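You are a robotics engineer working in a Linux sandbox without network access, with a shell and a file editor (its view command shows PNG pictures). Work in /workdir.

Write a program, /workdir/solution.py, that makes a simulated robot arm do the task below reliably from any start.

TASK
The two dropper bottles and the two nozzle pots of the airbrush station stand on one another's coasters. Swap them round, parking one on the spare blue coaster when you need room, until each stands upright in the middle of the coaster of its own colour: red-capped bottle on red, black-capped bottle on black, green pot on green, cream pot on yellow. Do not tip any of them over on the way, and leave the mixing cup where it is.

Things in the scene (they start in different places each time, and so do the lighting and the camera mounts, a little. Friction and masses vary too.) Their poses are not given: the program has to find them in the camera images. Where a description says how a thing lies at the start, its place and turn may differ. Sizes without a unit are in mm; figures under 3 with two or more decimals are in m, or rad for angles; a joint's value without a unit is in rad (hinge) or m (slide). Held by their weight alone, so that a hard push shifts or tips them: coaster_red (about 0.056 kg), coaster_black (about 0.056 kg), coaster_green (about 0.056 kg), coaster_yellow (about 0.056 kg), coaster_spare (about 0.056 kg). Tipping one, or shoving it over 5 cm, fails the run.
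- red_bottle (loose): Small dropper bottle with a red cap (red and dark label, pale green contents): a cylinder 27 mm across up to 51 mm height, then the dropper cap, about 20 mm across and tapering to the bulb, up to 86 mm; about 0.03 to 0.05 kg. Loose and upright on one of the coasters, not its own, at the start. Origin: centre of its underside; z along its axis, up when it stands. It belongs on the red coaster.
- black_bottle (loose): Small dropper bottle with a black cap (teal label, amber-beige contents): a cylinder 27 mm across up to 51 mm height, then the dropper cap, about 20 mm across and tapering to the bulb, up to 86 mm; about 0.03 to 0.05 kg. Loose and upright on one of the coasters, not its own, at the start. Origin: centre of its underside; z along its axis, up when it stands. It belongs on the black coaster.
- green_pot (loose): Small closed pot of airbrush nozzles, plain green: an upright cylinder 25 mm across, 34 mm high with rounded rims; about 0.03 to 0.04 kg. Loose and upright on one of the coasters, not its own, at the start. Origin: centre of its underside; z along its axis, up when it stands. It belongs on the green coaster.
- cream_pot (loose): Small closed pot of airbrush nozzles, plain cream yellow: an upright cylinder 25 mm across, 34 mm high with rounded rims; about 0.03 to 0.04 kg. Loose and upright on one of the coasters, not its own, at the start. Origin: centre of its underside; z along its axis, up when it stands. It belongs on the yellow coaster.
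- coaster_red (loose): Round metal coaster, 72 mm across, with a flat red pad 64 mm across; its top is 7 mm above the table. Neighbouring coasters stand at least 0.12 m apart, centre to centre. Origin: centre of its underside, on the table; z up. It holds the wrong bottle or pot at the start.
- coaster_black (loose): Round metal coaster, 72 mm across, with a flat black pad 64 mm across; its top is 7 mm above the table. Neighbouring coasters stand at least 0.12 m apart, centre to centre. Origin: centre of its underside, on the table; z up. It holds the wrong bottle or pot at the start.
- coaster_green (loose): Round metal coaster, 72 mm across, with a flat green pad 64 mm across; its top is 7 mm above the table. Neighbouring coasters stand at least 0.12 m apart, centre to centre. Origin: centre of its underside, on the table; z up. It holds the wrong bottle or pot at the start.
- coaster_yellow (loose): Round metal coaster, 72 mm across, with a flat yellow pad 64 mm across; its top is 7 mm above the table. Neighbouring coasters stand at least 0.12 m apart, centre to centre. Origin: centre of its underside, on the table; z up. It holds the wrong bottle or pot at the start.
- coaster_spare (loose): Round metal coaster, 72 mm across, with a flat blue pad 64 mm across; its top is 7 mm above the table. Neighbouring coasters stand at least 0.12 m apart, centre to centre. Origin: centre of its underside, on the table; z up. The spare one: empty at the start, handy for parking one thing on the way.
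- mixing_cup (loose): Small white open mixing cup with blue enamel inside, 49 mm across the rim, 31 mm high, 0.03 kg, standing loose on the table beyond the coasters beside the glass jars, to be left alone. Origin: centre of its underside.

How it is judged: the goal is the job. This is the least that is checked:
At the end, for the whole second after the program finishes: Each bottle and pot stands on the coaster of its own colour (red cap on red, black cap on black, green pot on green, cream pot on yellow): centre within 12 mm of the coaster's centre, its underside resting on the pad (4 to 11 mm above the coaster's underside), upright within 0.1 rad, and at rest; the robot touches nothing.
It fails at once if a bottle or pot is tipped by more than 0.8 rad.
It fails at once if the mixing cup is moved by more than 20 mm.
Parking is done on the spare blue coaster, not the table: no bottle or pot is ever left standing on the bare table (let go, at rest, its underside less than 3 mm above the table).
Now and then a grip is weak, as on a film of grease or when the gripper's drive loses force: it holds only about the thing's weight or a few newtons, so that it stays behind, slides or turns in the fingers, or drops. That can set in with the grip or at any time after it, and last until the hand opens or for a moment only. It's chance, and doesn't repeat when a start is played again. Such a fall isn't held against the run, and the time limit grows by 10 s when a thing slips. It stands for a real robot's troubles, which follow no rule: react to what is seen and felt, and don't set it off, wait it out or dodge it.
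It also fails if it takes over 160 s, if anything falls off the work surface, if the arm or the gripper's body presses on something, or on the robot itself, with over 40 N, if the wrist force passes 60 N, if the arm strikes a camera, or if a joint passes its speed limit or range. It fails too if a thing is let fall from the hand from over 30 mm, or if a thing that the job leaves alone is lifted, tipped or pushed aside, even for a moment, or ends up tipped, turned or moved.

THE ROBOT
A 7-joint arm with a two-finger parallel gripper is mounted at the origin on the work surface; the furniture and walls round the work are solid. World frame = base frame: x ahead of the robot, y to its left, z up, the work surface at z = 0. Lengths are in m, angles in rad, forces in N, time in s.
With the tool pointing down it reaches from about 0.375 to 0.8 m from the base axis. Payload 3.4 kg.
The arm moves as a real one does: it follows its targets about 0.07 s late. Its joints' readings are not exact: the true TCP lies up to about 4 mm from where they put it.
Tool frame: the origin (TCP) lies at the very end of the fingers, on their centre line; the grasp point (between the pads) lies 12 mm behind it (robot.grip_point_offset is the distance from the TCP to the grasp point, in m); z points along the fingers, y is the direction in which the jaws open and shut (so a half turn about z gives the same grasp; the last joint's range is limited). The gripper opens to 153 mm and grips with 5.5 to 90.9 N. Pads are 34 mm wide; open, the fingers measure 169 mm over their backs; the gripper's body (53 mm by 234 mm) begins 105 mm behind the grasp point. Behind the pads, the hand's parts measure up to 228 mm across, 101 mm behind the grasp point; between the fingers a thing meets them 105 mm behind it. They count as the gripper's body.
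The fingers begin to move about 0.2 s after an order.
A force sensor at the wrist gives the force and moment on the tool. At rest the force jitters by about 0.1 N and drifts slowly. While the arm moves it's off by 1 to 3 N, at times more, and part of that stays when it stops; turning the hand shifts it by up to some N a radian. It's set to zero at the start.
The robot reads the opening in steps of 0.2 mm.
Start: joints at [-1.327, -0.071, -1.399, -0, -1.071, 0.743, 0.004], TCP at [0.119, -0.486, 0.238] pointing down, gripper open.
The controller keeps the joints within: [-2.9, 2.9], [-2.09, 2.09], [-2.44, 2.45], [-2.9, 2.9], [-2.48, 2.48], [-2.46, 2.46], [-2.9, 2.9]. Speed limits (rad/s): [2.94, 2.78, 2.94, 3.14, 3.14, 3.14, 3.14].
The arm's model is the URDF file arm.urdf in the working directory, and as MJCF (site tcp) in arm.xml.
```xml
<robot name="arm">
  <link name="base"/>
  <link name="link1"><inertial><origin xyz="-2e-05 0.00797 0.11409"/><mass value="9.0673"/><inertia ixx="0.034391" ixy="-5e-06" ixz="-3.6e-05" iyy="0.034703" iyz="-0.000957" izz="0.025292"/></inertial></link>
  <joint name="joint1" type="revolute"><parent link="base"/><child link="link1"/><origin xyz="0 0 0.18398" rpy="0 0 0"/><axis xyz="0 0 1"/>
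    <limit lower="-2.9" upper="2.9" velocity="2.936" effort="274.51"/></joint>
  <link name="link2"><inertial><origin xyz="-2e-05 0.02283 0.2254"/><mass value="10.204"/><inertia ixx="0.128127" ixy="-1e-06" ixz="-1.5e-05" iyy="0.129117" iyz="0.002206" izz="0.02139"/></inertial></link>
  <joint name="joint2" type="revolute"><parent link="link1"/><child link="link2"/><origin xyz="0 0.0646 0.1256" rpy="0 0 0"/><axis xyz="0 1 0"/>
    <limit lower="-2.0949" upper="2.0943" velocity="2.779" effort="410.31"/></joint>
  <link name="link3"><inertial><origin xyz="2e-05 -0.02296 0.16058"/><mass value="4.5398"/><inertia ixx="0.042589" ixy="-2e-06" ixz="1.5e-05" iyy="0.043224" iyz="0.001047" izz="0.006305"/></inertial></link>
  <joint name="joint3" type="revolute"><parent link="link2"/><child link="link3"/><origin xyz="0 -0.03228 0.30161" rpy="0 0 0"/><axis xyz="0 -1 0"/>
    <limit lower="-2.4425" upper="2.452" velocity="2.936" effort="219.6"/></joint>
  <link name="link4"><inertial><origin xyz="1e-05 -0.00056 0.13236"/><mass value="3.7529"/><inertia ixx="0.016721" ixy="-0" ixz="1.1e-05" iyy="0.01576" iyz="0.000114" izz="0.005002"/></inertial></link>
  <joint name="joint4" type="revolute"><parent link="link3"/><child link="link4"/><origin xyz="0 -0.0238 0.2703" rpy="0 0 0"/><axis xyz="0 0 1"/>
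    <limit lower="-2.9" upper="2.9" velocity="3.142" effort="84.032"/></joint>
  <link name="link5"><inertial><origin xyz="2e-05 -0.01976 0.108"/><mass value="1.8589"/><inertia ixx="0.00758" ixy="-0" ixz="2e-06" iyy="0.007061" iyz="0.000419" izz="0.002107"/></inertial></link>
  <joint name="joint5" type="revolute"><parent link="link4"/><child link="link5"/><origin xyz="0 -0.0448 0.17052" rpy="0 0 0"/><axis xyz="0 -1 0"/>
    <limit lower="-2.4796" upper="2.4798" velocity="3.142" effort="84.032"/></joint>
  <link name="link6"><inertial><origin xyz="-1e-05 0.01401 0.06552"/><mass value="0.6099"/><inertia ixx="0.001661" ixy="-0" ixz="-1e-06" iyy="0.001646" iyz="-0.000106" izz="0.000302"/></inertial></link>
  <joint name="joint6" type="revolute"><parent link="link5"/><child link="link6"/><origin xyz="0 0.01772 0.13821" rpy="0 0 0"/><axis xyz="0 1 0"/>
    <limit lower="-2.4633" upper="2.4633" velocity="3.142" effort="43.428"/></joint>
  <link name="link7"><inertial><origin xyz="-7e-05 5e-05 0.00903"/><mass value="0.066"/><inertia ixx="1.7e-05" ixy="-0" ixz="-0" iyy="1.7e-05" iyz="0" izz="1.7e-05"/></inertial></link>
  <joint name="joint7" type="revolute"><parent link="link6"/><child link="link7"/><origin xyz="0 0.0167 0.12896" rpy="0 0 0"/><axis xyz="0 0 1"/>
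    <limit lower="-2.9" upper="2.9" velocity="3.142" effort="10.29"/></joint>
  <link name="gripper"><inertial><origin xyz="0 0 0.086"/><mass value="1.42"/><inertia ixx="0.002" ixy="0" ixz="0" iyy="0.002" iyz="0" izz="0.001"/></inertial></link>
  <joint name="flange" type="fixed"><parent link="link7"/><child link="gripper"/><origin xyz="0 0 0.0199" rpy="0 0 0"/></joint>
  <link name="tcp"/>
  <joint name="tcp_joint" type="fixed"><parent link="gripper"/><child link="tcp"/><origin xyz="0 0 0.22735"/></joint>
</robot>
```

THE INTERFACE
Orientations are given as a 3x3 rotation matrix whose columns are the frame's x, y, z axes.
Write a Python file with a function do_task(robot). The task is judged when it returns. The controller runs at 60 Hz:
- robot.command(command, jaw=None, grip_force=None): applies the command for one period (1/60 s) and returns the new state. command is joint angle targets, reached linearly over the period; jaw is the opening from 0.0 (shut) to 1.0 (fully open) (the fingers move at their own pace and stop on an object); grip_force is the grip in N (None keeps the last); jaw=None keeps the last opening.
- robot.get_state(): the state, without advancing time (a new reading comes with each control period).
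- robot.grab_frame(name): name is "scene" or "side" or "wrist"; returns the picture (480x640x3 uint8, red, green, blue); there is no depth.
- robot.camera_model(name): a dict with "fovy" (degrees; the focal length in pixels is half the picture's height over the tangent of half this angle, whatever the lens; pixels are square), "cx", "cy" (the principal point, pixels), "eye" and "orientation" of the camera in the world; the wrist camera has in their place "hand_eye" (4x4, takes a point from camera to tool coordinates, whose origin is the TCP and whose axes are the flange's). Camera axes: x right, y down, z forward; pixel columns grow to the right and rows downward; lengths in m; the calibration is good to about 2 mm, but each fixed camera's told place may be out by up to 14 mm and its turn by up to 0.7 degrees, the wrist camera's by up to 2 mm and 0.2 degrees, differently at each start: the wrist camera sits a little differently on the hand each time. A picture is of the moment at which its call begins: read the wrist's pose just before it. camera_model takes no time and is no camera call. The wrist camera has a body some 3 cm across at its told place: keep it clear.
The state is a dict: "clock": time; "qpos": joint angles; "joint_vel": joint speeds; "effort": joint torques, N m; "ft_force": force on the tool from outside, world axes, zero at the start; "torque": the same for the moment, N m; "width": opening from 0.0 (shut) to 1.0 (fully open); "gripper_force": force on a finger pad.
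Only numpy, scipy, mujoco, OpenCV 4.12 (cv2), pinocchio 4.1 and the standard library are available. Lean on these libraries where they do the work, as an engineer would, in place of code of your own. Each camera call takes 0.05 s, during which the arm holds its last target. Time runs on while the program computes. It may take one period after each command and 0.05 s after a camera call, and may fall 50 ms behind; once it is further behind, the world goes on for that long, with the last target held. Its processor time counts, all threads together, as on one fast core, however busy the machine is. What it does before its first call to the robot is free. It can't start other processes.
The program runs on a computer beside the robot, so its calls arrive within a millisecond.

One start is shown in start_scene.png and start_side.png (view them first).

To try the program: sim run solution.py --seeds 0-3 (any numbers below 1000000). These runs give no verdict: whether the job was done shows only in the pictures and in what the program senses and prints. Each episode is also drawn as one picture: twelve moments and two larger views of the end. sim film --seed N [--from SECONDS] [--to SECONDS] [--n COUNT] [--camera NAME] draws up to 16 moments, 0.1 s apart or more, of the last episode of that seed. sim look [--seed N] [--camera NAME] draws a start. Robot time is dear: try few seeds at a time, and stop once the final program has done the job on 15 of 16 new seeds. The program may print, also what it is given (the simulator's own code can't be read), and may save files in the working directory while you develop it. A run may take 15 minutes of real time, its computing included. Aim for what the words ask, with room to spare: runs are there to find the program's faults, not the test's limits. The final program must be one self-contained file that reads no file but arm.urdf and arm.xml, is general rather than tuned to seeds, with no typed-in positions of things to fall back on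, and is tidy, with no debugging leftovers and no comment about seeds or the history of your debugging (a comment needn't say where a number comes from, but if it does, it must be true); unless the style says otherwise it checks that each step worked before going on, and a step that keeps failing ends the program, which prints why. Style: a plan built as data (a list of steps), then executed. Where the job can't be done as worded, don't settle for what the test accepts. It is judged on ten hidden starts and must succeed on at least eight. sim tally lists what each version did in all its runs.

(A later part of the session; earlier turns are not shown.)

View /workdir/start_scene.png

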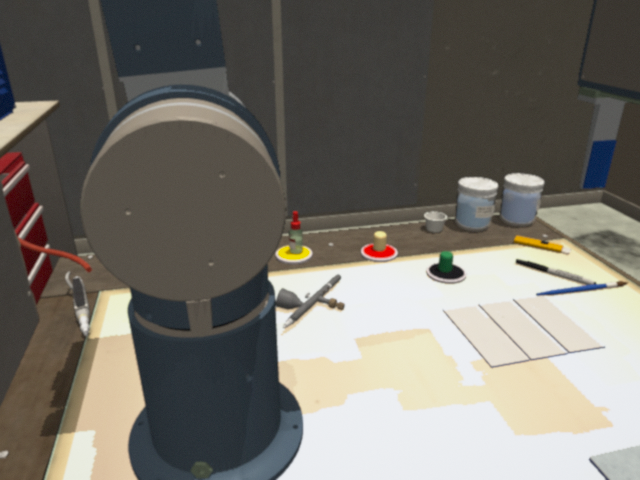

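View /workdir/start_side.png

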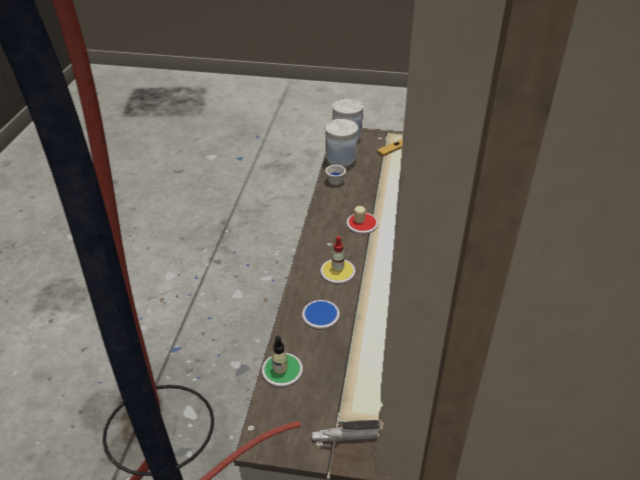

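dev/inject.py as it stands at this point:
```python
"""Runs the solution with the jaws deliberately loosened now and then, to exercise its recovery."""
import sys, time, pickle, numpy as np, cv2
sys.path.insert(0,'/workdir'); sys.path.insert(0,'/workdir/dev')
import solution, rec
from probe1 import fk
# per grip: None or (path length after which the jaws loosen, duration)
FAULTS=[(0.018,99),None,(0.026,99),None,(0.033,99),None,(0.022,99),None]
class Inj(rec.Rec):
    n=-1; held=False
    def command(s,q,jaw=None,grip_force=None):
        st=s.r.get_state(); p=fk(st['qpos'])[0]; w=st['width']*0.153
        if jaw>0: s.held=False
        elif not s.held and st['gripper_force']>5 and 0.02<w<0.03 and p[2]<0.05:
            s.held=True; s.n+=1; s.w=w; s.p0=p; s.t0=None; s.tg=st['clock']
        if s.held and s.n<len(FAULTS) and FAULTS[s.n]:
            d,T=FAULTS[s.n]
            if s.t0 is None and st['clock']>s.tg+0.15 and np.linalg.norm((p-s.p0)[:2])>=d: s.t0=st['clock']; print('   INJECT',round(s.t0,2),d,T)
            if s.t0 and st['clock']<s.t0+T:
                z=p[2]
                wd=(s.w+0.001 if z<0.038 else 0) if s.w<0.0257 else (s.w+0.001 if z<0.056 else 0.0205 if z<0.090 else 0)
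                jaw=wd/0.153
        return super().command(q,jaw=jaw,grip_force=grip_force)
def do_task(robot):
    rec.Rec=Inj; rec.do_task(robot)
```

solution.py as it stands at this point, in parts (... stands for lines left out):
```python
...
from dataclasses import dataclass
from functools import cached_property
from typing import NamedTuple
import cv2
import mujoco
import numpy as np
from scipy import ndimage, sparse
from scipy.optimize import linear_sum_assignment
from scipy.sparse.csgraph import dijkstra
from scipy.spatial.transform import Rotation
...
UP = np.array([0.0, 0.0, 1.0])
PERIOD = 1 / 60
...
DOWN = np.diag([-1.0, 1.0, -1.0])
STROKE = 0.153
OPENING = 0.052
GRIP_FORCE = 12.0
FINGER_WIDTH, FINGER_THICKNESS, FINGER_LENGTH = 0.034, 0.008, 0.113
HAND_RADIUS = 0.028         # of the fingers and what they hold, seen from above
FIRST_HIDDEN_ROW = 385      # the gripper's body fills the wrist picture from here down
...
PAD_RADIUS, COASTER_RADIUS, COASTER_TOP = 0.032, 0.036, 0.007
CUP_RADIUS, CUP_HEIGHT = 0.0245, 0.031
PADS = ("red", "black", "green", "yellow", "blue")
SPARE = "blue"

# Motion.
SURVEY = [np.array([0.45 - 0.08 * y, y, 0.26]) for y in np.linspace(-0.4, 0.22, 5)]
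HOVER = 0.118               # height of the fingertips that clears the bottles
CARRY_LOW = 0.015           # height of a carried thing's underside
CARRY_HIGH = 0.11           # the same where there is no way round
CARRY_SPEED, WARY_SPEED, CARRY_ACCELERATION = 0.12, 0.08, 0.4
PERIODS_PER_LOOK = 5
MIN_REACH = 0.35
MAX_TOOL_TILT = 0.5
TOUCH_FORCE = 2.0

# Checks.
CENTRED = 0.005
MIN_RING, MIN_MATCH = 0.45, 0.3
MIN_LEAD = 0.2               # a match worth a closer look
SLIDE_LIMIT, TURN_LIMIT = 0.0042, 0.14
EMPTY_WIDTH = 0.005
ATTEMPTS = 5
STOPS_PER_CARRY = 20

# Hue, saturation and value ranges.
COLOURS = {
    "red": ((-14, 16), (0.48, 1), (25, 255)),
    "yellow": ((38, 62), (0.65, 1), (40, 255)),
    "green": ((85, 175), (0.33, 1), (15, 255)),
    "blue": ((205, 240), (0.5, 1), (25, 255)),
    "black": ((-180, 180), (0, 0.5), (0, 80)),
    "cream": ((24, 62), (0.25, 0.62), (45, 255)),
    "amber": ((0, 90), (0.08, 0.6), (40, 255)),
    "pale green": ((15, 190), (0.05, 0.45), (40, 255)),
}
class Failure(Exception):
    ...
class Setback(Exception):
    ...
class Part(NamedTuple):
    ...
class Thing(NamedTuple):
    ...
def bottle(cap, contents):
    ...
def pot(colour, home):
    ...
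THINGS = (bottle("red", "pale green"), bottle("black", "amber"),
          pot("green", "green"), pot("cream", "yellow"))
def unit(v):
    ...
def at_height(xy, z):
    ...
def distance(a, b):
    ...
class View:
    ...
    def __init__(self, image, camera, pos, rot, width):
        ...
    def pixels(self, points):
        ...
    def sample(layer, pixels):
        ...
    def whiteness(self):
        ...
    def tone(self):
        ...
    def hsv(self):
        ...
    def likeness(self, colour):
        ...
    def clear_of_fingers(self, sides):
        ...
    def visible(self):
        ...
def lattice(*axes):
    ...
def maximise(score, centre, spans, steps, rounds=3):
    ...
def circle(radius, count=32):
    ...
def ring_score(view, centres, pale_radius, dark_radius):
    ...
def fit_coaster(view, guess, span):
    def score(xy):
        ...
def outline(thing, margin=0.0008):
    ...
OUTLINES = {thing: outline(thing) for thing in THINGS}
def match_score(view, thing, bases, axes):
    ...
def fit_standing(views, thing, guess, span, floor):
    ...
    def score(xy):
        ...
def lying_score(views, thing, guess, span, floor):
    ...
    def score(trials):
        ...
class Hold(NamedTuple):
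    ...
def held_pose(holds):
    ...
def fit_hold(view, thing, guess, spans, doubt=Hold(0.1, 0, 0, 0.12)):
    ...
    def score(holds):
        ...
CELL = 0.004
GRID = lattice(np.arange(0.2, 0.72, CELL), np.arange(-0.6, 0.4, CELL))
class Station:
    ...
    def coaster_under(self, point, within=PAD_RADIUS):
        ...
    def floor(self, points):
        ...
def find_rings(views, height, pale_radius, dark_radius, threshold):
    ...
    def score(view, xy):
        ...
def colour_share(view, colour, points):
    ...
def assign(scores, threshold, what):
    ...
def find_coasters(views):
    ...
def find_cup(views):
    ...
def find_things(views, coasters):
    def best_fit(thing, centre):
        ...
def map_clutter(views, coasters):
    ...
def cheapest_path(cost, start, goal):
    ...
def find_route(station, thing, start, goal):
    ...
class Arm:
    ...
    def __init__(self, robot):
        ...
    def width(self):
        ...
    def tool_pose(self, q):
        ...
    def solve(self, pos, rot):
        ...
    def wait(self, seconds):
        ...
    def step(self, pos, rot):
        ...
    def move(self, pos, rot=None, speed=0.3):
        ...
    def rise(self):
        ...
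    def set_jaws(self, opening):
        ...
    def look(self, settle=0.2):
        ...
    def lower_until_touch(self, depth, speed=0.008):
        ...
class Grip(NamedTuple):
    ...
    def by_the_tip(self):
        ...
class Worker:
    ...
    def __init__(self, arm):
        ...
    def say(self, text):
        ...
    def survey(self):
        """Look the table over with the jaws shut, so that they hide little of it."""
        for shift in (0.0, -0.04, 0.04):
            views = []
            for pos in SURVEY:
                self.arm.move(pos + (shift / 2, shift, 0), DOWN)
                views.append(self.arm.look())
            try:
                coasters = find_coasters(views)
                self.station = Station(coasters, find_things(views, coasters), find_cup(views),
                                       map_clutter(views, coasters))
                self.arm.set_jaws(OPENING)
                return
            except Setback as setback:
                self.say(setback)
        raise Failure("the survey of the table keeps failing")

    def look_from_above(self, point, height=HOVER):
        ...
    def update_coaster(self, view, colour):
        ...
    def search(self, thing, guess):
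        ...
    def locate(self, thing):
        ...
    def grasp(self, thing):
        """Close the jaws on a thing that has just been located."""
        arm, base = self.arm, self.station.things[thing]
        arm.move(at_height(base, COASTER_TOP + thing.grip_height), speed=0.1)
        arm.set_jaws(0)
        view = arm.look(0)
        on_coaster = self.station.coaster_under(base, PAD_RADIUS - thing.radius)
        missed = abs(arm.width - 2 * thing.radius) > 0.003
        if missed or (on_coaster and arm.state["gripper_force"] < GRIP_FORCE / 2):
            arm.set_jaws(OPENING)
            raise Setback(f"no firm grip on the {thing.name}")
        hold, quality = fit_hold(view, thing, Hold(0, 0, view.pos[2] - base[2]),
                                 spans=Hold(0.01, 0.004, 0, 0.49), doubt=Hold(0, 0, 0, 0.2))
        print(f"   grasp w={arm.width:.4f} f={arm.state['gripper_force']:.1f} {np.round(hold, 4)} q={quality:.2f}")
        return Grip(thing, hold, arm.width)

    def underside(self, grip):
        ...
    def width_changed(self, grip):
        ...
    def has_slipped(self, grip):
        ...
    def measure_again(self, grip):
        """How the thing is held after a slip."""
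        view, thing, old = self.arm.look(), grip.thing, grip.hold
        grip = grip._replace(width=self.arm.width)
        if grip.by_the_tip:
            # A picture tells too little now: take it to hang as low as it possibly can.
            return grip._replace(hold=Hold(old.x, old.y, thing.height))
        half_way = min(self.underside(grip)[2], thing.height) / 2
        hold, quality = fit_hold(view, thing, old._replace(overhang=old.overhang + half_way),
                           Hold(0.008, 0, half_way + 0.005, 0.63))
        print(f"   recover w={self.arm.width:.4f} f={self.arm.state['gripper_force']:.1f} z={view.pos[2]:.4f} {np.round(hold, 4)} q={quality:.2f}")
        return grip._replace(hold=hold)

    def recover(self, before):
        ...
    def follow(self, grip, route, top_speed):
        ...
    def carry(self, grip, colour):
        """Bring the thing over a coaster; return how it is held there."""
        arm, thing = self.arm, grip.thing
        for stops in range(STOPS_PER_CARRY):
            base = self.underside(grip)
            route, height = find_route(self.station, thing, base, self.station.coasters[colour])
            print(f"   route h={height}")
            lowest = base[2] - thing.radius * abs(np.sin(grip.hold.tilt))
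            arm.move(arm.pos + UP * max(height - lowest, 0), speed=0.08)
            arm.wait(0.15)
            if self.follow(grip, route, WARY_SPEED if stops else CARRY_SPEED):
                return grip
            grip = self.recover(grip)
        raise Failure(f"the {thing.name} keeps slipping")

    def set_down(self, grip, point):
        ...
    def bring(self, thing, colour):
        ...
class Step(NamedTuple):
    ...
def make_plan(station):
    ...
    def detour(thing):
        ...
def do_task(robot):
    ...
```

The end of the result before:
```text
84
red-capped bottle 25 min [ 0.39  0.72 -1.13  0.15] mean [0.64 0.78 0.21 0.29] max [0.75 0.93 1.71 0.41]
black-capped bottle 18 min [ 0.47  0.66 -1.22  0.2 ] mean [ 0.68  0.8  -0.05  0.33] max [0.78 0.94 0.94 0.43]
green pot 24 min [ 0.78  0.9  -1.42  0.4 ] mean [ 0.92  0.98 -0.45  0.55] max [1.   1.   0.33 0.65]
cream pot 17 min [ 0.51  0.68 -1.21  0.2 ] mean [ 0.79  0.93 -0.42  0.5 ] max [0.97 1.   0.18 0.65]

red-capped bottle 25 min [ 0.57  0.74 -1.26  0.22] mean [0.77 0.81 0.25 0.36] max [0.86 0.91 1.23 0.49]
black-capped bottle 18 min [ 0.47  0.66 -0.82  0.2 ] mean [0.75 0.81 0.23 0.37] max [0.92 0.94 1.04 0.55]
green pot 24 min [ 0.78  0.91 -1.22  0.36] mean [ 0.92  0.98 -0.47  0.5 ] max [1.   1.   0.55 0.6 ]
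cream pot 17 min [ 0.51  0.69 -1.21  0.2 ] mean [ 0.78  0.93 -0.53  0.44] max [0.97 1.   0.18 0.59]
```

```bash
cd /workdir; python - <<'E'
import re
s=open('solution.py').read()
def rep(a,b):
    global s
    assert s.count(a)==1,(a,s.count(a)); s=s.replace(a,b)
s=re.sub(r'\n +print\(f"   .*','',s)
rep('UP * max(height - lowest, 0), speed=0.08)','UP * max(height - lowest, 0), speed=LIFT_SPEED)')
rep('PERIODS_PER_LOOK = 5','LIFT_SPEED = 0.035\nPERIODS_PER_LOOK = 5')
rep('''        arm.move(at_height(base, COASTER_TOP + thing.grip_height), speed=0.1)''','''        clear_of_coasters = COASTER_TOP + 0.006
        arm.move(at_height(base, max(base[2] + thing.grip_height, clear_of_coasters)), speed=0.1)''')
rep('''        hold, quality = fit_hold(view, thing, Hold(0, 0, view.pos[2] - base[2]),
                                 spans''','''        hold, _ = fit_hold(view, thing, Hold(0, 0, view.pos[2] - base[2]),
                           spans''')
rep('hold, quality = fit_hold(view, thing, old._replace','hold, _ = fit_hold(view, thing, old._replace')
rep('MIN_LEAD = 0.2               #','MIN_LEAD = 0.2              #')
rep('''find_cup(views), 
''','''find_cup(views),
''') if 'find_cup(views), \n' in s else None
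open('solution.py','w').write(s)
E
cat solution.py; awk 'length>112{print FNR": "length}' solution.py
```

```text
"""Swap the bottles and pots of the airbrush station onto their own coasters.

The wrist camera surveys the table, the swaps are worked out as a list of steps,
and the steps are executed and checked one by one. Things are carried just above
the table and round the obstacles, so one that slips has hardly any way to fall.
Lengths are in m, angles in rad, forces in N; hues are in degrees.
"""
from dataclasses import dataclass
from functools import cached_property
from typing import NamedTuple

import cv2
import mujoco
import numpy as np
from scipy import ndimage, sparse
from scipy.optimize import linear_sum_assignment
from scipy.sparse.csgraph import dijkstra
from scipy.spatial.transform import Rotation

cv2.setNumThreads(1)

UP = np.array([0.0, 0.0, 1.0])
PERIOD = 1 / 60

# The hand. Pointing DOWN, its jaws open along world y and its camera is on the far side.
DOWN = np.diag([-1.0, 1.0, -1.0])
STROKE = 0.153
OPENING = 0.052
GRIP_FORCE = 12.0
FINGER_WIDTH, FINGER_THICKNESS, FINGER_LENGTH = 0.034, 0.008, 0.113
HAND_RADIUS = 0.028         # of the fingers and what they hold, seen from above
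FIRST_HIDDEN_ROW = 385      # the gripper's body fills the wrist picture from here down

# The station.
PAD_RADIUS, COASTER_RADIUS, COASTER_TOP = 0.032, 0.036, 0.007
CUP_RADIUS, CUP_HEIGHT = 0.0245, 0.031
PADS = ("red", "black", "green", "yellow", "blue")
SPARE = "blue"

# Motion.
SURVEY = [np.array([0.45 - 0.08 * y, y, 0.26]) for y in np.linspace(-0.4, 0.22, 5)]
HOVER = 0.118               # height of the fingertips that clears the bottles
CARRY_LOW = 0.015           # height of a carried thing's underside
CARRY_HIGH = 0.11           # the same where there is no way round
CARRY_SPEED, WARY_SPEED, CARRY_ACCELERATION = 0.12, 0.08, 0.4
LIFT_SPEED = 0.035
PERIODS_PER_LOOK = 5
MIN_REACH = 0.35
MAX_TOOL_TILT = 0.5
TOUCH_FORCE = 2.0

# Checks.
CENTRED = 0.005
MIN_RING, MIN_MATCH = 0.45, 0.3
MIN_LEAD = 0.2              # a match worth a closer look
SLIDE_LIMIT, TURN_LIMIT = 0.0042, 0.14
EMPTY_WIDTH = 0.005
ATTEMPTS = 5
STOPS_PER_CARRY = 20

# Hue, saturation and value ranges.
COLOURS = {
    "red": ((-14, 16), (0.48, 1), (25, 255)),
    "yellow": ((38, 62), (0.65, 1), (40, 255)),
    "green": ((85, 175), (0.33, 1), (15, 255)),
    "blue": ((205, 240), (0.5, 1), (25, 255)),
    "black": ((-180, 180), (0, 0.5), (0, 80)),
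    "cream": ((24, 62), (0.25, 0.62), (45, 255)),
    "amber": ((0, 90), (0.08, 0.6), (40, 255)),
    "pale green": ((15, 190), (0.05, 0.45), (40, 255)),
}


class Failure(Exception):
    """The job cannot go on."""


class Setback(Exception):
    """An attempt at a step went wrong and has left the hand empty; the step can be tried again."""


class Part(NamedTuple):
    """One cylinder of a thing's shape as the camera sees it: less its clear glass and rounded rims."""
    bottom: float
    top: float
    radius: float
    colour: str


class Thing(NamedTuple):
    name: str
    home: str
    radius: float
    height: float
    grip_height: float      # of the fingertips above its underside
    parts: tuple


def bottle(cap, contents):
    return Thing(f"{cap}-capped bottle", cap, 0.0135, 0.086, 0.02,
                 (Part(0.002, 0.047, 0.012, contents), Part(0.0545, 0.064, 0.010, cap),
                  Part(0.064, 0.084, 0.0052, cap)))


def pot(colour, home):
    return Thing(f"{colour} pot", home, 0.0125, 0.034, 0.01, (Part(0.0015, 0.0305, 0.0116, colour),))


THINGS = (bottle("red", "pale green"), bottle("black", "amber"),
          pot("green", "green"), pot("cream", "yellow"))


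def unit(v):
    return v / np.maximum(np.linalg.norm(v, axis=-1, keepdims=True), 1e-9)


def at_height(xy, z):
    xy = np.asarray(xy)[..., :2]
    return np.concatenate([xy, np.broadcast_to(z, xy.shape[:-1])[..., None]], axis=-1)


def distance(a, b):
    """Distance as seen from above."""
    return np.linalg.norm(np.asarray(a)[..., :2] - np.asarray(b)[..., :2], axis=-1)


# ------------------------------------------------------------------------- vision

class View:
    """A wrist picture and the pose of the tool when it was taken."""

    def __init__(self, image, camera, pos, rot, width):
        self.image = cv2.GaussianBlur(image[:FIRST_HIDDEN_ROW].astype(np.float32), (0, 0), 0.6)
        self.pos, self.rot, self.width = pos, rot, width
        focal = image.shape[0] / 2 / np.tan(np.radians(camera["fovy"]) / 2)
        intrinsics = np.array([[focal, 0, camera["cx"]], [0, focal, camera["cy"]], [0, 0, 1]])
        self.eye = pos + rot @ camera["hand_eye"][:3, 3]
        world_to_camera = (rot @ camera["hand_eye"][:3, :3]).T @ np.c_[np.eye(3), -self.eye]
        self.projection = intrinsics @ world_to_camera
        self._likeness = {}

    def pixels(self, points):
        flat = np.ascontiguousarray(points, np.float32).reshape(1, -1, 3)
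        return cv2.perspectiveTransform(flat, self.projection).reshape(*points.shape[:-1], 2)

    @staticmethod
    def sample(layer, pixels):
        """Values of a picture-sized layer at an (n, m, 2) array of pixels; 0 outside it."""
        return np.concatenate([cv2.remap(layer, pixels[i:i + 30000], None, cv2.INTER_LINEAR)
                               for i in range(0, len(pixels), 30000)])

    @cached_property
    def whiteness(self):
        """High on white and metal, low on strong colours and black; shadows shift it evenly."""
        red, green, blue = cv2.split(self.image)
        return cv2.log(cv2.min(cv2.min(red, green), blue) + 8)

    @cached_property
    def tone(self):
        """Colour in which a change of hue counts for more than a change of light."""
        weights = np.array([[1, -1, 0], [0.5, 0.5, -1], [0.12, 0.12, 0.12]], np.float32)
        return cv2.transform(cv2.log(self.image + 10), weights)

    @cached_property
    def hsv(self):
        return cv2.split(cv2.cvtColor(self.image, cv2.COLOR_RGB2HSV))

    def likeness(self, colour):
        """For each pixel, from 0 to 1, how well it fits the named colour."""
        if colour not in self._likeness:
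            hue, saturation, value = self.hsv
            (h0, h1), (s0, s1), (v0, v1) = COLOURS[colour]
            if colour == "black":   # near black, noise alone makes pixels look saturated
                saturation = saturation * value / (value + 5)
            hue_off = np.abs(hue - (h0 + h1) / 2)
            hue_off = np.minimum(hue_off, 360 - hue_off) - (h1 - h0) / 2
            off = np.maximum(hue_off / 10, np.maximum(s0 - saturation, saturation - s1) / 0.1)
            off = np.maximum(off, np.maximum(v0 - value, value - v1) / 20)
            self._likeness[colour] = np.clip(1 - off, 0, 1)
        return self._likeness[colour]

    def clear_of_fingers(self, sides):
        """0 where the picture shows the fingers on the given sides of the tool's y axis, else 1."""
        mask = np.ones(self.image.shape[:2], np.float32)
        inner, half = self.width / 2 - 0.002, FINGER_WIDTH / 2 + 0.002
        for side in sides:
            corners = np.array([(x, side * y, z) for x in (-half, half)
                                for y in (inner, inner + FINGER_THICKNESS + 0.006)
                                for z in (0.002, -FINGER_LENGTH)])
            corners = self.pixels(self.pos + corners @ self.rot.T).astype(np.int32)
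            cv2.fillConvexPoly(mask, cv2.convexHull(corners), 0)
        return mask

    @cached_property
    def visible(self):
        """0 where the finger on the camera's side hides things, else 1."""
        return self.clear_of_fingers([np.sign((self.eye - self.pos) @ self.rot[:, 1])])


def lattice(*axes):
    return np.stack(np.meshgrid(*axes, indexing="ij"), axis=-1)


def maximise(score, centre, spans, steps, rounds=3):
    """Search a grid over centre +- spans, then ever finer grids round the best point."""
    best, spans, steps = (np.array(a, float) for a in (centre, spans, steps))
    for _ in range(rounds):
        counts = np.round(spans / steps).astype(int)
        offsets = lattice(*(np.arange(-n, n + 1) * s for n, s in zip(counts, steps)))
        trials = best + offsets.reshape(-1, len(best))
        scores = score(trials)
        best = trials[scores.argmax()]
        spans, steps = np.minimum(spans, steps), steps / 2
    return best, float(scores.max())


def circle(radius, count=32):
    angles = np.arange(count) * 2 * np.pi / count
    return radius * np.stack([np.cos(angles), np.sin(angles), 0 * angles], axis=-1)


def ring_score(view, centres, pale_radius, dark_radius):
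    """Share of a horizontal circle along which a pale rim borders on something darker."""
    pale, dark = (view.sample(view.whiteness, view.pixels(centres[:, None] + circle(radius)))
                  for radius in (pale_radius, dark_radius))
    return (np.clip((pale - dark) / 0.6, 0, 1) * (dark > 1)).mean(axis=1)


def fit_coaster(view, guess, span):
    def score(xy):
        centres = at_height(xy, COASTER_TOP)
        return sum(ring_score(view, centres, PAD_RADIUS + gap, PAD_RADIUS - gap)
                   for gap in (0.0008, 0.002)) / 2
    xy, quality = maximise(score, guess[:2], [span] * 2, [0.0015] * 2)
    return at_height(xy, COASTER_TOP), quality


def outline(thing, margin=0.0008):
    """Per part: its colour, and points just inside its outline, just outside it and on its face.

    The points are given as (sideways, towards the camera, along the axis).
    """
    result = []
    for i, part in enumerate(thing.parts):
        angles = np.radians(np.linspace(-75, 75, 9))
        hidden = thing.parts[i + 1].radius if i + 1 < len(thing.parts) else -1
        rows = [(np.sin(a), -np.cos(a), part.top, 1) for a in angles
                if abs(np.sin(a)) * part.radius > hidden]
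        if i == 0 or thing.parts[i - 1].colour != part.colour:
            rows += [(np.sin(a), np.cos(a), part.bottom, -1) for a in angles]
        rows += [(side, 0, z, 0) for side in (-1, 1) for z in np.linspace(part.bottom, part.top, 5)[1:-1]]
        rows = np.array(rows)
        inside, outside = (np.c_[rows[:, :2] * (part.radius + m), rows[:, 2] + rows[:, 3] * m]
                           for m in (-margin, margin))
        face = np.array([(part.radius * np.sin(a), part.radius * np.cos(a), z) for a in (-0.6, 0, 0.6)
                         for z in np.linspace(part.bottom, part.top, 5)[1:-1]])
        result.append((part.colour, inside, outside, face))
    return result


OUTLINES = {thing: outline(thing) for thing in THINGS}


def match_score(view, thing, bases, axes):
    """From 0 to 1, how well the picture shows the thing's outline and colours at each pose."""
    axes = np.broadcast_to(axes, bases.shape)
    to_eye = view.eye - (bases + axes * thing.parts[-1].top / 2)
    sideways = unit(np.cross(axes, to_eye))
    towards = np.cross(sideways, axes)
    frames = np.stack([sideways, towards, axes], axis=1).astype(np.float32)
    seen_from_below = np.sum(axes * to_eye, axis=1) < 0
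    outline_frames = frames.copy()
    outline_frames[seen_from_below, 1] *= -1
    edges, weights, faces = [], [], []
    for colour, inside, outside, face in OUTLINES[thing]:
        inside, outside = (view.pixels(bases[:, None] + p.astype(np.float32) @ outline_frames)
                           for p in (inside, outside))
        step = view.sample(view.tone, inside) - view.sample(view.tone, outside)
        contrast = np.sqrt(np.einsum("ijk,ijk->ij", step, step))
        likeness = view.likeness(colour)
        unblurred = inside + 0.6 * (inside - outside)
        edges.append(view.sample(likeness, unblurred) * np.tanh(contrast / 0.3))
        weights.append(view.sample(view.visible, outside))
        face = view.pixels(bases[:, None] + face.astype(np.float32) @ frames)
        faces.append(view.sample(likeness, face).mean(axis=1))
    edges, weights = np.hstack(edges), np.hstack(weights)
    seen = np.maximum(weights.sum(axis=1), 0.6 * weights.shape[1])
    return (edges * weights).sum(axis=1) / seen * (0.3 + 0.7 * np.min(faces, axis=0))


def fit_standing(views, thing, guess, span, floor):
    """Where near the guess the thing stands upright, and how well that matches.

    floor gives the height of the surface under an array of points.
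    """
    def score(xy):
        return np.mean([match_score(view, thing, at_height(xy, floor(xy)), UP) for view in views], axis=0)
    xy, quality = maximise(score, guess[:2], [span] * 2, [0.002] * 2)
    return at_height(xy, floor(xy)), quality


def lying_score(views, thing, guess, span, floor):
    """How well the thing matches lying on its side anywhere near the guess."""
    def score(trials):
        xy, heading = trials[:, :2], trials[:, 2]
        axes = np.stack([np.cos(heading), np.sin(heading), 0 * heading], axis=-1)
        bases = at_height(xy, floor(xy) + thing.radius) - axes * thing.parts[0].top / 2
        return np.mean([match_score(view, thing, bases, axes) for view in views], axis=0)
    return maximise(score, (*guess[:2], 0), (span, span, np.pi), (0.004, 0.004, np.pi / 12), 4)[1]


class Hold(NamedTuple):
    """How a thing sits in the hand."""
    x: float                # where its axis crosses the plane of the fingertips, in the tool frame
    y: float
    overhang: float         # its length beyond that plane
    tilt: float = 0.0       # its turn about the jaw axis


def held_pose(holds):
    """Underside and axis in the tool frame for a Hold, or for each row of an array of them."""
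    x, y, overhang, tilt = np.moveaxis(np.asarray(holds), -1, 0)
    axis = -np.stack([np.sin(tilt), 0 * tilt, np.cos(tilt)], axis=-1)
    return np.stack([x, y, 0 * x], axis=-1) - axis * overhang[..., None], axis


def fit_hold(view, thing, guess, spans, doubt=Hold(0.1, 0, 0, 0.12)):
    """The hold within guess +- spans that matches best, and how well.

    In one picture a slide, a shift and a turn look much alike, so a change in any
    figure of the hold must improve the match by that figure's doubt.
    """
    def score(holds):
        base, axis = held_pose(holds)
        match = match_score(view, thing, view.pos + base @ view.rot.T, axis @ view.rot.T)
        return match - np.where(np.isclose(holds, guess), 0, doubt).sum(axis=1)
    hold, quality = maximise(score, guess, spans, Hold(0.002, 0.002, 0.002, 0.07))
    return Hold(*hold), quality


# ------------------------------------------------------------------------ station

CELL = 0.004
GRID = lattice(np.arange(0.2, 0.72, CELL), np.arange(-0.6, 0.4, CELL))


@dataclass
class Station:
    """What is known of the table."""
    coasters: dict          # pad colour -> centre of the pad
    things: dict            # Thing -> centre of its underside
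    cup: np.ndarray
    clutter: np.ndarray     # distance from each GRID cell to a tool or to unseen ground

    def coaster_under(self, point, within=PAD_RADIUS):
        return next((colour for colour, centre in self.coasters.items()
                     if distance(point, centre) < within), None)

    def floor(self, points):
        nearest = np.min([distance(points, centre) for centre in self.coasters.values()], axis=0)
< truncated lines 361-504 >
...ef tool_pose(self, q):
        self.data.qpos[:] = q
        mujoco.mj_kinematics(self.model, self.data)
        site = self.data.site("tcp")
        return site.xpos.copy(), site.xmat.reshape(3, 3).copy()

    def solve(self, pos, rot):
        """Joint angles near the present ones for a tool pose; the spare freedom keeps the posture."""
        q, jacobian = self.q.copy(), np.zeros((6, 7))
        drift = 0.02 * (self.posture - q) * (0, 1, 1, 3, 1, 1, 0)
        for pull in (drift, 0 * drift):
            now_pos, now_rot = self.tool_pose(q)
            mujoco.mj_comPos(self.model, self.data)
            mujoco.mj_jacSite(self.model, self.data, jacobian[:3], jacobian[3:], self.model.site("tcp").id)
            error = np.r_[pos - now_pos, cv2.Rodrigues(rot @ now_rot.T)[0].ravel()]
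            q += pull + jacobian.T @ np.linalg.solve(jacobian @ jacobian.T + 1e-5 * np.eye(6),
                                                     error - jacobian @ pull)
        if np.abs(q - self.q).max() > 2.2 * PERIOD or np.any(np.abs(q) > self.model.jnt_range[:, 1] - 0.05):
            raise Failure(f"the arm cannot reach {np.round(pos, 3)}")
        return q

    def wait(self, seconds):
        for _ in range(max(1, round(seconds / PERIOD))):
            self.state = self.robot.command(self.q, jaw=self.opening / STROKE, grip_force=GRIP_FORCE)

    def step(self, pos, rot):
        self.q = self.solve(pos, rot)
        self.pos, self.rot = pos, rot
        self.wait(PERIOD)

    def move(self, pos, rot=None, speed=0.3):
        """A straight line with a smooth start and stop; speed is the mean speed."""
        start, start_rot = self.pos, self.rot
        shift = np.asarray(pos) - start
        turn = Rotation.from_matrix((start_rot if rot is None else rot) @ start_rot.T).as_rotvec()
        length, angle = np.linalg.norm(shift), np.linalg.norm(turn)
        count = int(max(length / speed, np.sqrt(length * 6), angle / 0.8, np.sqrt(angle), 0.1) / PERIOD)
        for s in np.arange(1, count + 1) / count:
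            s = s ** 3 * (10 - 15 * s + 6 * s * s)
            self.step(start + s * shift, cv2.Rodrigues(s * turn)[0] @ start_rot)

    def rise(self):
        if self.pos[2] < HOVER - 0.001:
            self.move(at_height(self.pos, HOVER))

    def set_jaws(self, opening):
        """Open or shut the jaws and wait until they have stopped."""
        if opening == self.opening:
            return
        self.opening = opening
        self.wait(0.3)
        for _ in range(30):
            before = self.width
            self.wait(0.1)
            if abs(self.width - before) < 0.0003 and self.width > opening - 0.003:
                return
        raise Failure("the jaws do not follow")

    def look(self, settle=0.2):
        if settle:
            self.wait(settle)
        self.state = self.robot.get_state()
        image = self.robot.grab_frame("wrist")
        return View(image, self.camera, *self.tool_pose(self.state["qpos"]), self.width)

    def lower_until_touch(self, depth, speed=0.008):
        """Go down by depth, or less if the wrist feels a push from below."""
        self.wait(0.15)
        unloaded = []
        for _ in range(6):
            self.wait(PERIOD)
            unloaded.append(self.state["ft_force"][2])
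        for _ in range(int(depth / speed / PERIOD)):
            self.step(self.pos - UP * speed * PERIOD, self.rot)
            if self.state["ft_force"][2] - np.mean(unloaded) > TOUCH_FORCE:
                self.step(self.pos + UP * speed * 0.07, self.rot)
                break


# -------------------------------------------------------------------------- skills

class Grip(NamedTuple):
    thing: Thing
    hold: Hold
    width: float

    @property
    def by_the_tip(self):
        """Whether the fingers have slid off its body, onto a bottle's cap or a pot's rim."""
        return self.width < 2 * self.thing.radius - 0.003


class Worker:
    """The skills that the steps of the plan are made of."""

    def __init__(self, arm):
        self.arm = arm
        self.station = None

    def say(self, text):
        print(f"{self.arm.state['clock']:5.1f} s  {text}")

    def survey(self):
        """Look the table over with the jaws shut, so that they hide little of it."""
        for shift in (0.0, -0.04, 0.04):
            views = []
            for pos in SURVEY:
                self.arm.move(pos + (shift / 2, shift, 0), DOWN)
                views.append(self.arm.look())
            try:
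                coasters = find_coasters(views)
                self.station = Station(coasters, find_things(views, coasters), find_cup(views),
                                       map_clutter(views, coasters))
                self.arm.set_jaws(OPENING)
                return
            except Setback as setback:
                self.say(setback)
        raise Failure("the survey of the table keeps failing")

    def look_from_above(self, point, height=HOVER):
        self.arm.rise()
        self.arm.set_jaws(OPENING)
        self.arm.move(at_height(point, height), DOWN)
        return self.arm.look()

    def update_coaster(self, view, colour):
        centre, quality = fit_coaster(view, self.station.coasters[colour], 0.03)
        if quality > MIN_RING:
            self.station.coasters[colour] = centre

    def search(self, thing, guess):
        """Find a thing that has slipped or strayed, from two places for the sake of depth."""
        station = self.station
        for span, height in ((0.04, 0.19), (0.1, 0.27)):
            views = [self.look_from_above(guess + (0, side * 0.05, 0), height) for side in (-1, 1)]
            base, standing = fit_standing(views, thing, guess, span, station.floor)
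            lying = lying_score(views, thing, guess, span, station.floor)
            if lying > max(MIN_MATCH, 1.3 * standing):
                raise Failure(f"the {thing.name} has fallen over")
            if standing > MIN_LEAD:
                station.things[thing] = base
                return
        raise Failure(f"the {thing.name} is lost")

    def locate(self, thing):
        """Hover over the thing and measure where it stands, and the coaster under it."""
        station = self.station
        for _ in range(2):
            view = self.look_from_above(station.things[thing])
            base, quality = fit_standing([view], thing, station.things[thing], 0.02, station.floor)
            if quality > MIN_MATCH:
                station.things[thing] = base
                if colour := station.coaster_under(base):
                    self.update_coaster(view, colour)
                return base
            self.search(thing, station.things[thing])
        raise Failure(f"the {thing.name} cannot be seen well enough")

    def grasp(self, thing):
        """Close the jaws on a thing that has just been located."""
        arm, base = self.arm, self.station.things[thing]
        clear_of_coasters = COASTER_TOP + 0.006
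        arm.move(at_height(base, max(base[2] + thing.grip_height, clear_of_coasters)), speed=0.1)
        arm.set_jaws(0)
        view = arm.look(0)
        on_coaster = self.station.coaster_under(base, PAD_RADIUS - thing.radius)
        missed = abs(arm.width - 2 * thing.radius) > 0.003
        if missed or (on_coaster and arm.state["gripper_force"] < GRIP_FORCE / 2):
            arm.set_jaws(OPENING)
            raise Setback(f"no firm grip on the {thing.name}")
        hold, _ = fit_hold(view, thing, Hold(0, 0, view.pos[2] - base[2]),
                           spans=Hold(0.01, 0.004, 0, 0.49), doubt=Hold(0, 0, 0, 0.2))
        return Grip(thing, hold, arm.width)

    def underside(self, grip):
        return self.arm.pos + self.arm.rot @ held_pose(grip.hold)[0]

    def width_changed(self, grip):
        return abs(self.arm.width - grip.width) > 0.002

    def has_slipped(self, grip):
        """Whether the thing has moved in the fingers, by the jaws' width and by a picture."""
        if grip.by_the_tip:
            return self.width_changed(grip)
        hold, quality = fit_hold(self.arm.look(0), grip.thing, grip.hold, Hold(0, 0, 0.016, 0.21))
        return (self.width_changed(grip) or quality < MIN_MATCH
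                or abs(hold.overhang - grip.hold.overhang) > SLIDE_LIMIT
                or abs(hold.tilt - grip.hold.tilt) > TURN_LIMIT)

    def measure_again(self, grip):
        """How the thing is held after a slip."""
        view, thing, old = self.arm.look(), grip.thing, grip.hold
        grip = grip._replace(width=self.arm.width)
        if grip.by_the_tip:
            # A picture tells too little now: take it to hang as low as it possibly can.
            return grip._replace(hold=Hold(old.x, old.y, thing.height))
        half_way = min(self.underside(grip)[2], thing.height) / 2
        hold, _ = fit_hold(view, thing, old._replace(overhang=old.overhang + half_way),
                           Hold(0.008, 0, half_way + 0.005, 0.63))
        return grip._replace(hold=hold)

    def recover(self, before):
        """After a slip: the grip to carry on with, or a Setback if the thing must be picked up anew.

        The jaws are opened only over a coaster. Elsewhere the carry goes on with a
        lift, and the thing either comes along or stays behind.
        """
        arm, thing = self.arm, before.thing
        grip = self.measure_again(before)
        base = self.underside(grip)
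        if grip.width < EMPTY_WIDTH:
            self.say(f"the {thing.name} has slipped out of the fingers")
            self.search(thing, base)
            raise Setback(f"found the {thing.name} again")
        turn = abs(grip.hold.tilt - before.hold.tilt)
        slide = "to its tip" if grip.by_the_tip else f"{(grip.hold.overhang - before.hold.overhang) * 1000:.0f} mm"
        self.say(f"the {thing.name} has slid {slide} and turned {turn:.2f} rad in the fingers")
        if self.station.coaster_under(base, PAD_RADIUS - thing.radius):
            self.set_down(grip, base)
            raise Setback(f"set the {thing.name} down to grip it afresh")
        if turn > TURN_LIMIT:
            # Its foot may have caught on the table: bring the fingers back over it.
            arm.move(at_height(base - arm.rot @ (grip.hold.x, grip.hold.y, 0), arm.pos[2]), speed=0.05)
        return grip

    def follow(self, grip, route, top_speed):
        """Move the thing along the route, watching it; stop and return False if it slips."""
        arm = self.arm
        points = at_height(route - route[0], 0.0) + arm.pos
        along = np.r_[0, np.cumsum(distance(points[1:], points[:-1]))]
        done, speed = 0.0, 0.0
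        while not self.has_slipped(grip):
            if done >= along[-1]:
                return True
            for _ in range(PERIODS_PER_LOOK):
                braking = np.sqrt(2 * CARRY_ACCELERATION * max(along[-1] - done, 0))
                speed = min(top_speed, speed + CARRY_ACCELERATION * PERIOD, braking + 0.005)
                done += speed * PERIOD
                arm.step(np.array([np.interp(done, along, axis) for axis in points.T]), arm.rot)
                if self.width_changed(grip):
                    return False
        return False

    def carry(self, grip, colour):
        """Bring the thing over a coaster; return how it is held there."""
        arm, thing = self.arm, grip.thing
        for stops in range(STOPS_PER_CARRY):
            base = self.underside(grip)
            route, height = find_route(self.station, thing, base, self.station.coasters[colour])
            lowest = base[2] - thing.radius * abs(np.sin(grip.hold.tilt))
            arm.move(arm.pos + UP * max(height - lowest, 0), speed=LIFT_SPEED)
            arm.wait(0.15)
            if self.follow(grip, route, WARY_SPEED if stops else CARRY_SPEED):
                return grip
            grip = self.recover(grip)
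        raise Failure(f"the {thing.name} keeps slipping")

    def set_down(self, grip, point):
        """Stand the thing upright at a point on a coaster and let go."""
        arm, thing, tilt = self.arm, grip.thing, grip.hold.tilt
        righting = -np.clip(tilt, -MAX_TOOL_TILT, MAX_TOOL_TILT) if abs(tilt) > TURN_LIMIT else 0.0
        rot = DOWN @ Rotation.from_euler("y", righting).as_matrix()
        height = min(self.underside(grip)[2], CARRY_LOW)
        arm.move(at_height(point, height) - rot @ held_pose(grip.hold)[0], rot, speed=0.08)
        unknown = thing.height - thing.parts[0].top if grip.by_the_tip else 0.0
        arm.lower_until_touch(height - COASTER_TOP + unknown + 0.004)
        arm.set_jaws(OPENING)
        self.station.things[thing] = at_height(point, COASTER_TOP)

    def bring(self, thing, colour):
        """See to it that the thing stands in the middle of the coaster."""
        attempts = 0
        while (off := distance(self.locate(thing), self.station.coasters[colour])) > CENTRED:
            if attempts == ATTEMPTS:
                raise Failure(f"the {thing.name} is still not on the {colour} coaster after {attempts} tries")
            attempts += 1
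            try:
                grip = self.carry(self.grasp(thing), colour)
                self.update_coaster(self.arm.look(), colour)
                self.set_down(grip, self.station.coasters[colour])
            except Setback as setback:
                self.say(setback)
        self.say(f"the {thing.name} stands on the {colour} coaster, {off * 1000:.1f} mm off centre")


# ---------------------------------------------------------------------------- plan

class Step(NamedTuple):
    """Have a thing stand in the middle of a coaster."""
    purpose: str
    thing: Thing
    coaster: str


def make_plan(station):
    """The moves that bring each thing home, parking one when no home is free, then a last check."""
    on = {thing: station.coaster_under(base) for thing, base in station.things.items()}

    def detour(thing):
        here, spare, home = (station.coasters[c] for c in (on[thing], SPARE, thing.home))
        return distance(here, spare) + distance(spare, home) - distance(here, home)

    plan = []
    while astray := [thing for thing in THINGS if on[thing] != thing.home]:
        ready = [thing for thing in astray if thing.home not in on.values()]
        if ready:
            plan.append(Step("move", ready[0], ready[0].home))
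        else:
            plan.append(Step("park", min(astray, key=detour), SPARE))
        on[plan[-1].thing] = plan[-1].coaster
    in_a_row = sorted(THINGS, key=lambda thing: station.coasters[thing.home][1])
    return plan + [Step("check", thing, thing.home) for thing in in_a_row]


def do_task(robot):
    worker = Worker(Arm(robot))
    try:
        worker.survey()
        for step in make_plan(worker.station):
            worker.say(f"{step.purpose}: {step.thing.name}, {step.coaster} coaster")
            worker.bring(step.thing, step.coaster)
        worker.say("done")
    except Failure as failure:
        worker.say(f"giving up: {failure}")
719: 115
```

```bash
cd /workdir; python - <<'E'
s=open('solution.py').read()
def rep(a,b):
    global s
    assert s.count(a)==1,(a,s.count(a)); s=s.replace(a,b)
rep('PERIOD = 1 / 60\n','PERIOD = 1 / 60\nLAG = 0.07                  # seconds by which the arm trails its targets\n')
rep('speed * 0.07','speed * LAG')
rep('MAX_TOOL_TILT = 0.5\n','MAX_JOINT_SPEED = 2.2\nMAX_TOOL_TILT = 0.5\n')
rep('''        if np.abs(q - self.q).max() > 2.2 * PERIOD or np.any(np.abs(q) > self.model.jnt_range[:, 1] - 0.05):
''','''        too_fast = np.abs(q - self.q).max() > MAX_JOINT_SPEED * PERIOD
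        if too_fast or np.any(np.abs(q) > self.model.jnt_range[:, 1] - 0.05):
''')
rep('''        slide = "to its tip" if grip.by_the_tip else f"{(grip.hold.overhang - before.hold.overhang) * 1000:.0f} mm"
        self.say(f"the {thing.name} has slid {slide} and turned {turn:.2f} rad in the fingers")
''','''        slide = grip.hold.overhang - before.hold.overhang
        how = "to its tip" if grip.by_the_tip else f"{slide * 1000:.0f} mm and turned {turn:.2f} rad"
        self.say(f"the {thing.name} has slid {how} in the fingers")
''')
rep('so one that slips has hardly any way to fall.','so one that slips has only a short way to fall.')
open('solution.py','w').write(s)
E
sed -n 355,510p solution.py; cat > dev/tilt.py <<'E'
"""Runs the solution with some things taken up askew without its knowledge, to exercise the righting."""
import sys, numpy as np
sys.path.insert(0,'/workdir'); sys.path.insert(0,'/workdir/dev')
import solution as S, rec
TILTS=[0.3,None,-0.3,None,-0.4,None,0.4,None]
plain=S.Worker.grasp; n=[-1]
def grasp(self,thing):
    n[0]+=1; t=TILTS[n[0]] if n[0]<len(TILTS) else None
    if t is None: return plain(self,thing)
    arm,b=self.arm,self.station.things[thing]; R=S.DOWN@S.Rotation.from_euler('y',t).as_matrix()
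    arm.move(arm.pos,R); arm.move(b+S.UP*(thing.grip_height+.004),speed=.1); arm.set_jaws(0)
    arm.move(arm.pos+S.UP*.012,speed=.04); arm.move(arm.pos,S.DOWN); print('   INJECT tilt',t)
    return S.Grip(thing,S.Hold(.001,-.001,thing.grip_height+.004),arm.width)
S.Worker.grasp=grasp
def do_task(robot): rec.do_task(robot)
E
sim run dev/tilt.py --seeds 11 | grep -v 'check:\|move:\|park:'
```

```text
    clutter: np.ndarray     # distance from each GRID cell to a tool or to unseen ground

    def coaster_under(self, point, within=PAD_RADIUS):
        return next((colour for colour, centre in self.coasters.items()
                     if distance(point, centre) < within), None)

    def floor(self, points):
        nearest = np.min([distance(points, centre) for centre in self.coasters.values()], axis=0)
        return np.where(nearest < COASTER_RADIUS, COASTER_TOP, 0.0)


def find_rings(views, height, pale_radius, dark_radius, threshold):
    """Centres of the rings of a given size, each from the view most nearly above it."""
    def score(view, xy):
        return ring_score(view, at_height(xy, height), pale_radius, dark_radius)
    found = []
    for view in views:
        cells = GRID[distance(GRID, view.pos) < 0.22]
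        scores = score(view, cells)
        while scores.max() > 0.5:
            peak = cells[scores.argmax()]
            scores[distance(cells, peak) < pale_radius] = 0
            xy, quality = maximise(lambda xy: score(view, xy), peak, [CELL] * 2, [CELL / 4] * 2, 1)
            if quality > threshold:
                found.append((at_height(xy, height), view))
    rings = []
    for centre, view in sorted(found, key=lambda ring: distance(ring[0], ring[1].eye)):
        if all(distance(centre, other) > pale_radius for other, _ in rings):
            rings.append((centre, view))
    return rings


def colour_share(view, colour, points):
    return view.sample(view.likeness(colour), view.pixels(points[None])).mean()


def assign(scores, threshold, what):
    """The column that belongs to each row."""
    rows, columns = linear_sum_assignment(scores, maximize=True)
    if len(rows) < len(scores) or scores[rows, columns].min() < threshold:
        raise Setback(f"could not make out all the {what}")
    return columns


def find_coasters(views):
    rings = find_rings(views, COASTER_TOP, PAD_RADIUS + 0.002, PAD_RADIUS - 0.003, 0.75)
    shares = np.array([[colour_share(view, colour, centre + circle(PAD_RADIUS - 0.005))
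                        for centre, view in rings] for colour in PADS])
    return {colour: fit_coaster(rings[i][1], rings[i][0], 0.005)[0]
            for colour, i in zip(PADS, assign(shares, 0.4, "coasters"))}


def find_cup(views):
    for centre, view in find_rings(views, CUP_HEIGHT, CUP_RADIUS - 0.001, CUP_RADIUS + 0.003, 0.7):
        enamel = colour_share(view, "blue", at_height(centre, CUP_HEIGHT / 2) + circle(0.006))
        if enamel > 0.5:
            return centre
    raise Setback("could not make out the mixing cup")


def find_things(views, coasters):
    def best_fit(thing, centre):
        nearest = sorted(views, key=lambda view: distance(view.pos, centre))[:3]
        return max((fit_standing([view], thing, centre, 0.018, lambda xy: COASTER_TOP) for view in nearest),
                   key=lambda fit: fit[1])
    fits = [[best_fit(thing, centre) for colour, centre in coasters.items() if colour != SPARE]
            for thing in THINGS]
    qualities = np.array([[quality for _, quality in row] for row in fits])
    places = assign(qualities, MIN_MATCH, "bottles and pots")
    return {thing: row[place][0] for thing, row, place in zip(THINGS, fits, places)}


def map_clutter(views, coasters):
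    """Distance to the tools, which are narrow and dark, and to ground that no view shows."""
    bare = np.all([distance(GRID, centre) > COASTER_RADIUS + 0.012 for centre in coasters.values()], axis=0)
    kernel = cv2.getStructuringElement(cv2.MORPH_ELLIPSE, (13, 13))
    seen, dark = [], []
    for view in views:
        pixels = view.pixels(at_height(GRID, 0.008))
        seen.append(view.sample(view.clear_of_fingers((-1, 1)), pixels) > 0.99)
        grey = view.sample(cv2.cvtColor(view.image, cv2.COLOR_RGB2GRAY), pixels) * seen[-1] * bare
        ground = cv2.morphologyEx(grey, cv2.MORPH_CLOSE, kernel)
        dark.append(seen[-1] & bare & (grey < 0.6 * ground) & (ground - grey > 65))
    # The hand's shadow moves from view to view; a tool shifts only a little, by parallax.
    stays = np.all([ndimage.binary_dilation(d, iterations=5) | ~s for d, s in zip(dark, seen)], axis=0)
    blocked = (np.any(dark, axis=0) & stays) | ~np.any(seen, axis=0)
    patches, _ = ndimage.label(blocked, np.ones((3, 3)))
    blocked &= np.bincount(patches.ravel())[patches] > 5
    return ndimage.distance_transform_edt(~blocked) * CELL


def cheapest_path(cost, start, goal):
    """Points along the cheapest way across GRID."""
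    index = np.arange(cost.size).reshape(cost.shape)
    links = [(index[1:], index[:-1], 1), (index[:, 1:], index[:, :-1], 1),
             (index[1:, 1:], index[:-1, :-1], 2 ** 0.5), (index[1:, :-1], index[:-1, 1:], 2 ** 0.5)]
    heads, tails = (np.concatenate([link[i].ravel() for link in links]) for i in (0, 1))
    weights = np.concatenate([((cost.flat[a] + cost.flat[b]) * length).ravel() for a, b, length in links])
    graph = sparse.csr_matrix((weights, (heads, tails)), shape=(cost.size, cost.size))
    first, last = (distance(GRID, point).argmin() for point in (start, goal))
    _, onward = dijkstra(graph, directed=False, indices=last, return_predecessors=True)
    cells = [first]
    while cells[-1] != last:
        cells.append(onward[cells[-1]])
    return np.array(cells)


def find_route(station, thing, start, goal):
    """Points from start to goal, and the height at which the thing can be carried along them."""
    gap = np.minimum(station.clutter, distance(GRID, station.cup) - CUP_RADIUS)
    for other, base in station.things.items():
        if other != thing:
            gap = np.minimum(gap, distance(GRID, base) - other.radius)
    gap -= HAND_RADIUS
    # Whatever lies between the robot's base and things that stand on the table is table too.
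    corners = np.vstack([np.zeros(3), station.cup, *(c + circle(0.02, 8) for c in station.coasters.values())])
    table = np.zeros(gap.shape, np.uint8)
    cells = np.round((corners[:, :2] - GRID[0, 0]) / CELL).astype(np.int32)
    cv2.fillConvexPoly(table, cv2.convexHull(cells[:, ::-1].copy()), 1)
    free = (gap > 0.005) & (table > 0) & (distance(GRID, (0, 0)) > MIN_REACH)
    edge = ndimage.distance_transform_edt(table) * CELL
    cost = 1 + 150 * np.maximum(0.025 - gap, 0) + 20 * np.maximum(0.04 - edge, 0) + 200 * ~free
    path = cheapest_path(cost, start, goal)
    points = GRID.reshape(-1, 2)[path]
    at_an_end = np.minimum(distance(points, start), distance(points, goal)) < 0.015
    if not np.all(free.flat[path] | at_an_end):
        return np.array([start[:2], goal[:2]]), CARRY_HIGH
    points = ndimage.gaussian_filter1d(points, 3, axis=0, mode="nearest")
    return np.vstack([start[:2], points[~at_an_end], goal[:2]]), CARRY_LOW


# ---------------------------------------------------------------------------- arm

class Arm:
    """Cartesian motion, the gripper and the wrist camera."""

    def __init__(self, robot):
        self.model = mujoco.MjModel.from_xml_path("arm.xml")
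        self.data = mujoco.MjData(self.model)
        self.robot = robot
        self.camera = robot.camera_model("wrist")
        self.state = robot.get_state()
        self.q = np.array(self.state["qpos"])
        self.posture = self.q.copy()
        self.pos, self.rot = self.tool_pose(self.q)
        self.opening = 0.0

    @property
    def width(self):
        return self.state["width"] * STROKE

    def tool_pose(self, q):
        self.data.qpos[:] = q
        mujoco.mj_kinematics(self.model, self.data)
        site = self.data.site("tcp")
        return site.xpos.copy(), site.xmat.reshape(3, 3).copy()
seed 11: ran (119.34 s, 0.61 s of it while the program computed)
  peaks (forces smoothed over 0.04 s; joint_speed as a share of its limit): {'wrist_N': 10.8, 'joint_speed': 0.59}
  printed:
       INJECT tilt 0.3
     12.9 s  the red-capped bottle has slid 7 mm and turned 0.35 rad in the fingers
     15.7 s  set the red-capped bottle down to grip it afresh
     24.9 s  the red-capped bottle stands on the blue coaster, 1.0 mm off centre
       INJECT tilt -0.3
     30.0 s  the black-capped bottle has slid 8 mm and turned 0.30 rad in the fingers
     32.6 s  set the black-capped bottle down to grip it afresh
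     44.5 s  the black-capped bottle stands on the black coaster, 1.0 mm off centre
       INJECT tilt -0.4
     49.2 s  the red-capped bottle has slid 6 mm and turned 0.42 rad in the fingers
     52.2 s  set the red-capped bottle down to grip it afresh
     65.6 s  the red-capped bottle stands on the red coaster, 0.6 mm off centre
       INJECT tilt 0.4
     70.4 s  the green pot has slid -2 mm and turned 0.23 rad in the fingers
     72.4 s  set the green pot down to grip it afresh
     87.5 s  the green pot stands on the blue coaster, 1.4 mm off centre
     99.5 s  the cream pot stands on the yellow coaster, 1.5 mm off centre
    112.3 s  the green pot stands on the green coaster, 1.9 mm off centre
    113.8 s  the black-capped bottle stands on the black coaster, 0.7 mm off centre
    115.3 s  the green pot stands on the green coaster, 1.8 mm off centre
    116.4 s  the red-capped bottle stands on the red coaster, 0.6 mm off centre
    117.6 s  the cream pot stands on the yellow coaster, 1.2 mm off centre
    117.6 s  done
    data/r_1799222684156.pkl
seed 11 drawn, picture: /workdir/pics/film_20_11.png
1 run
```

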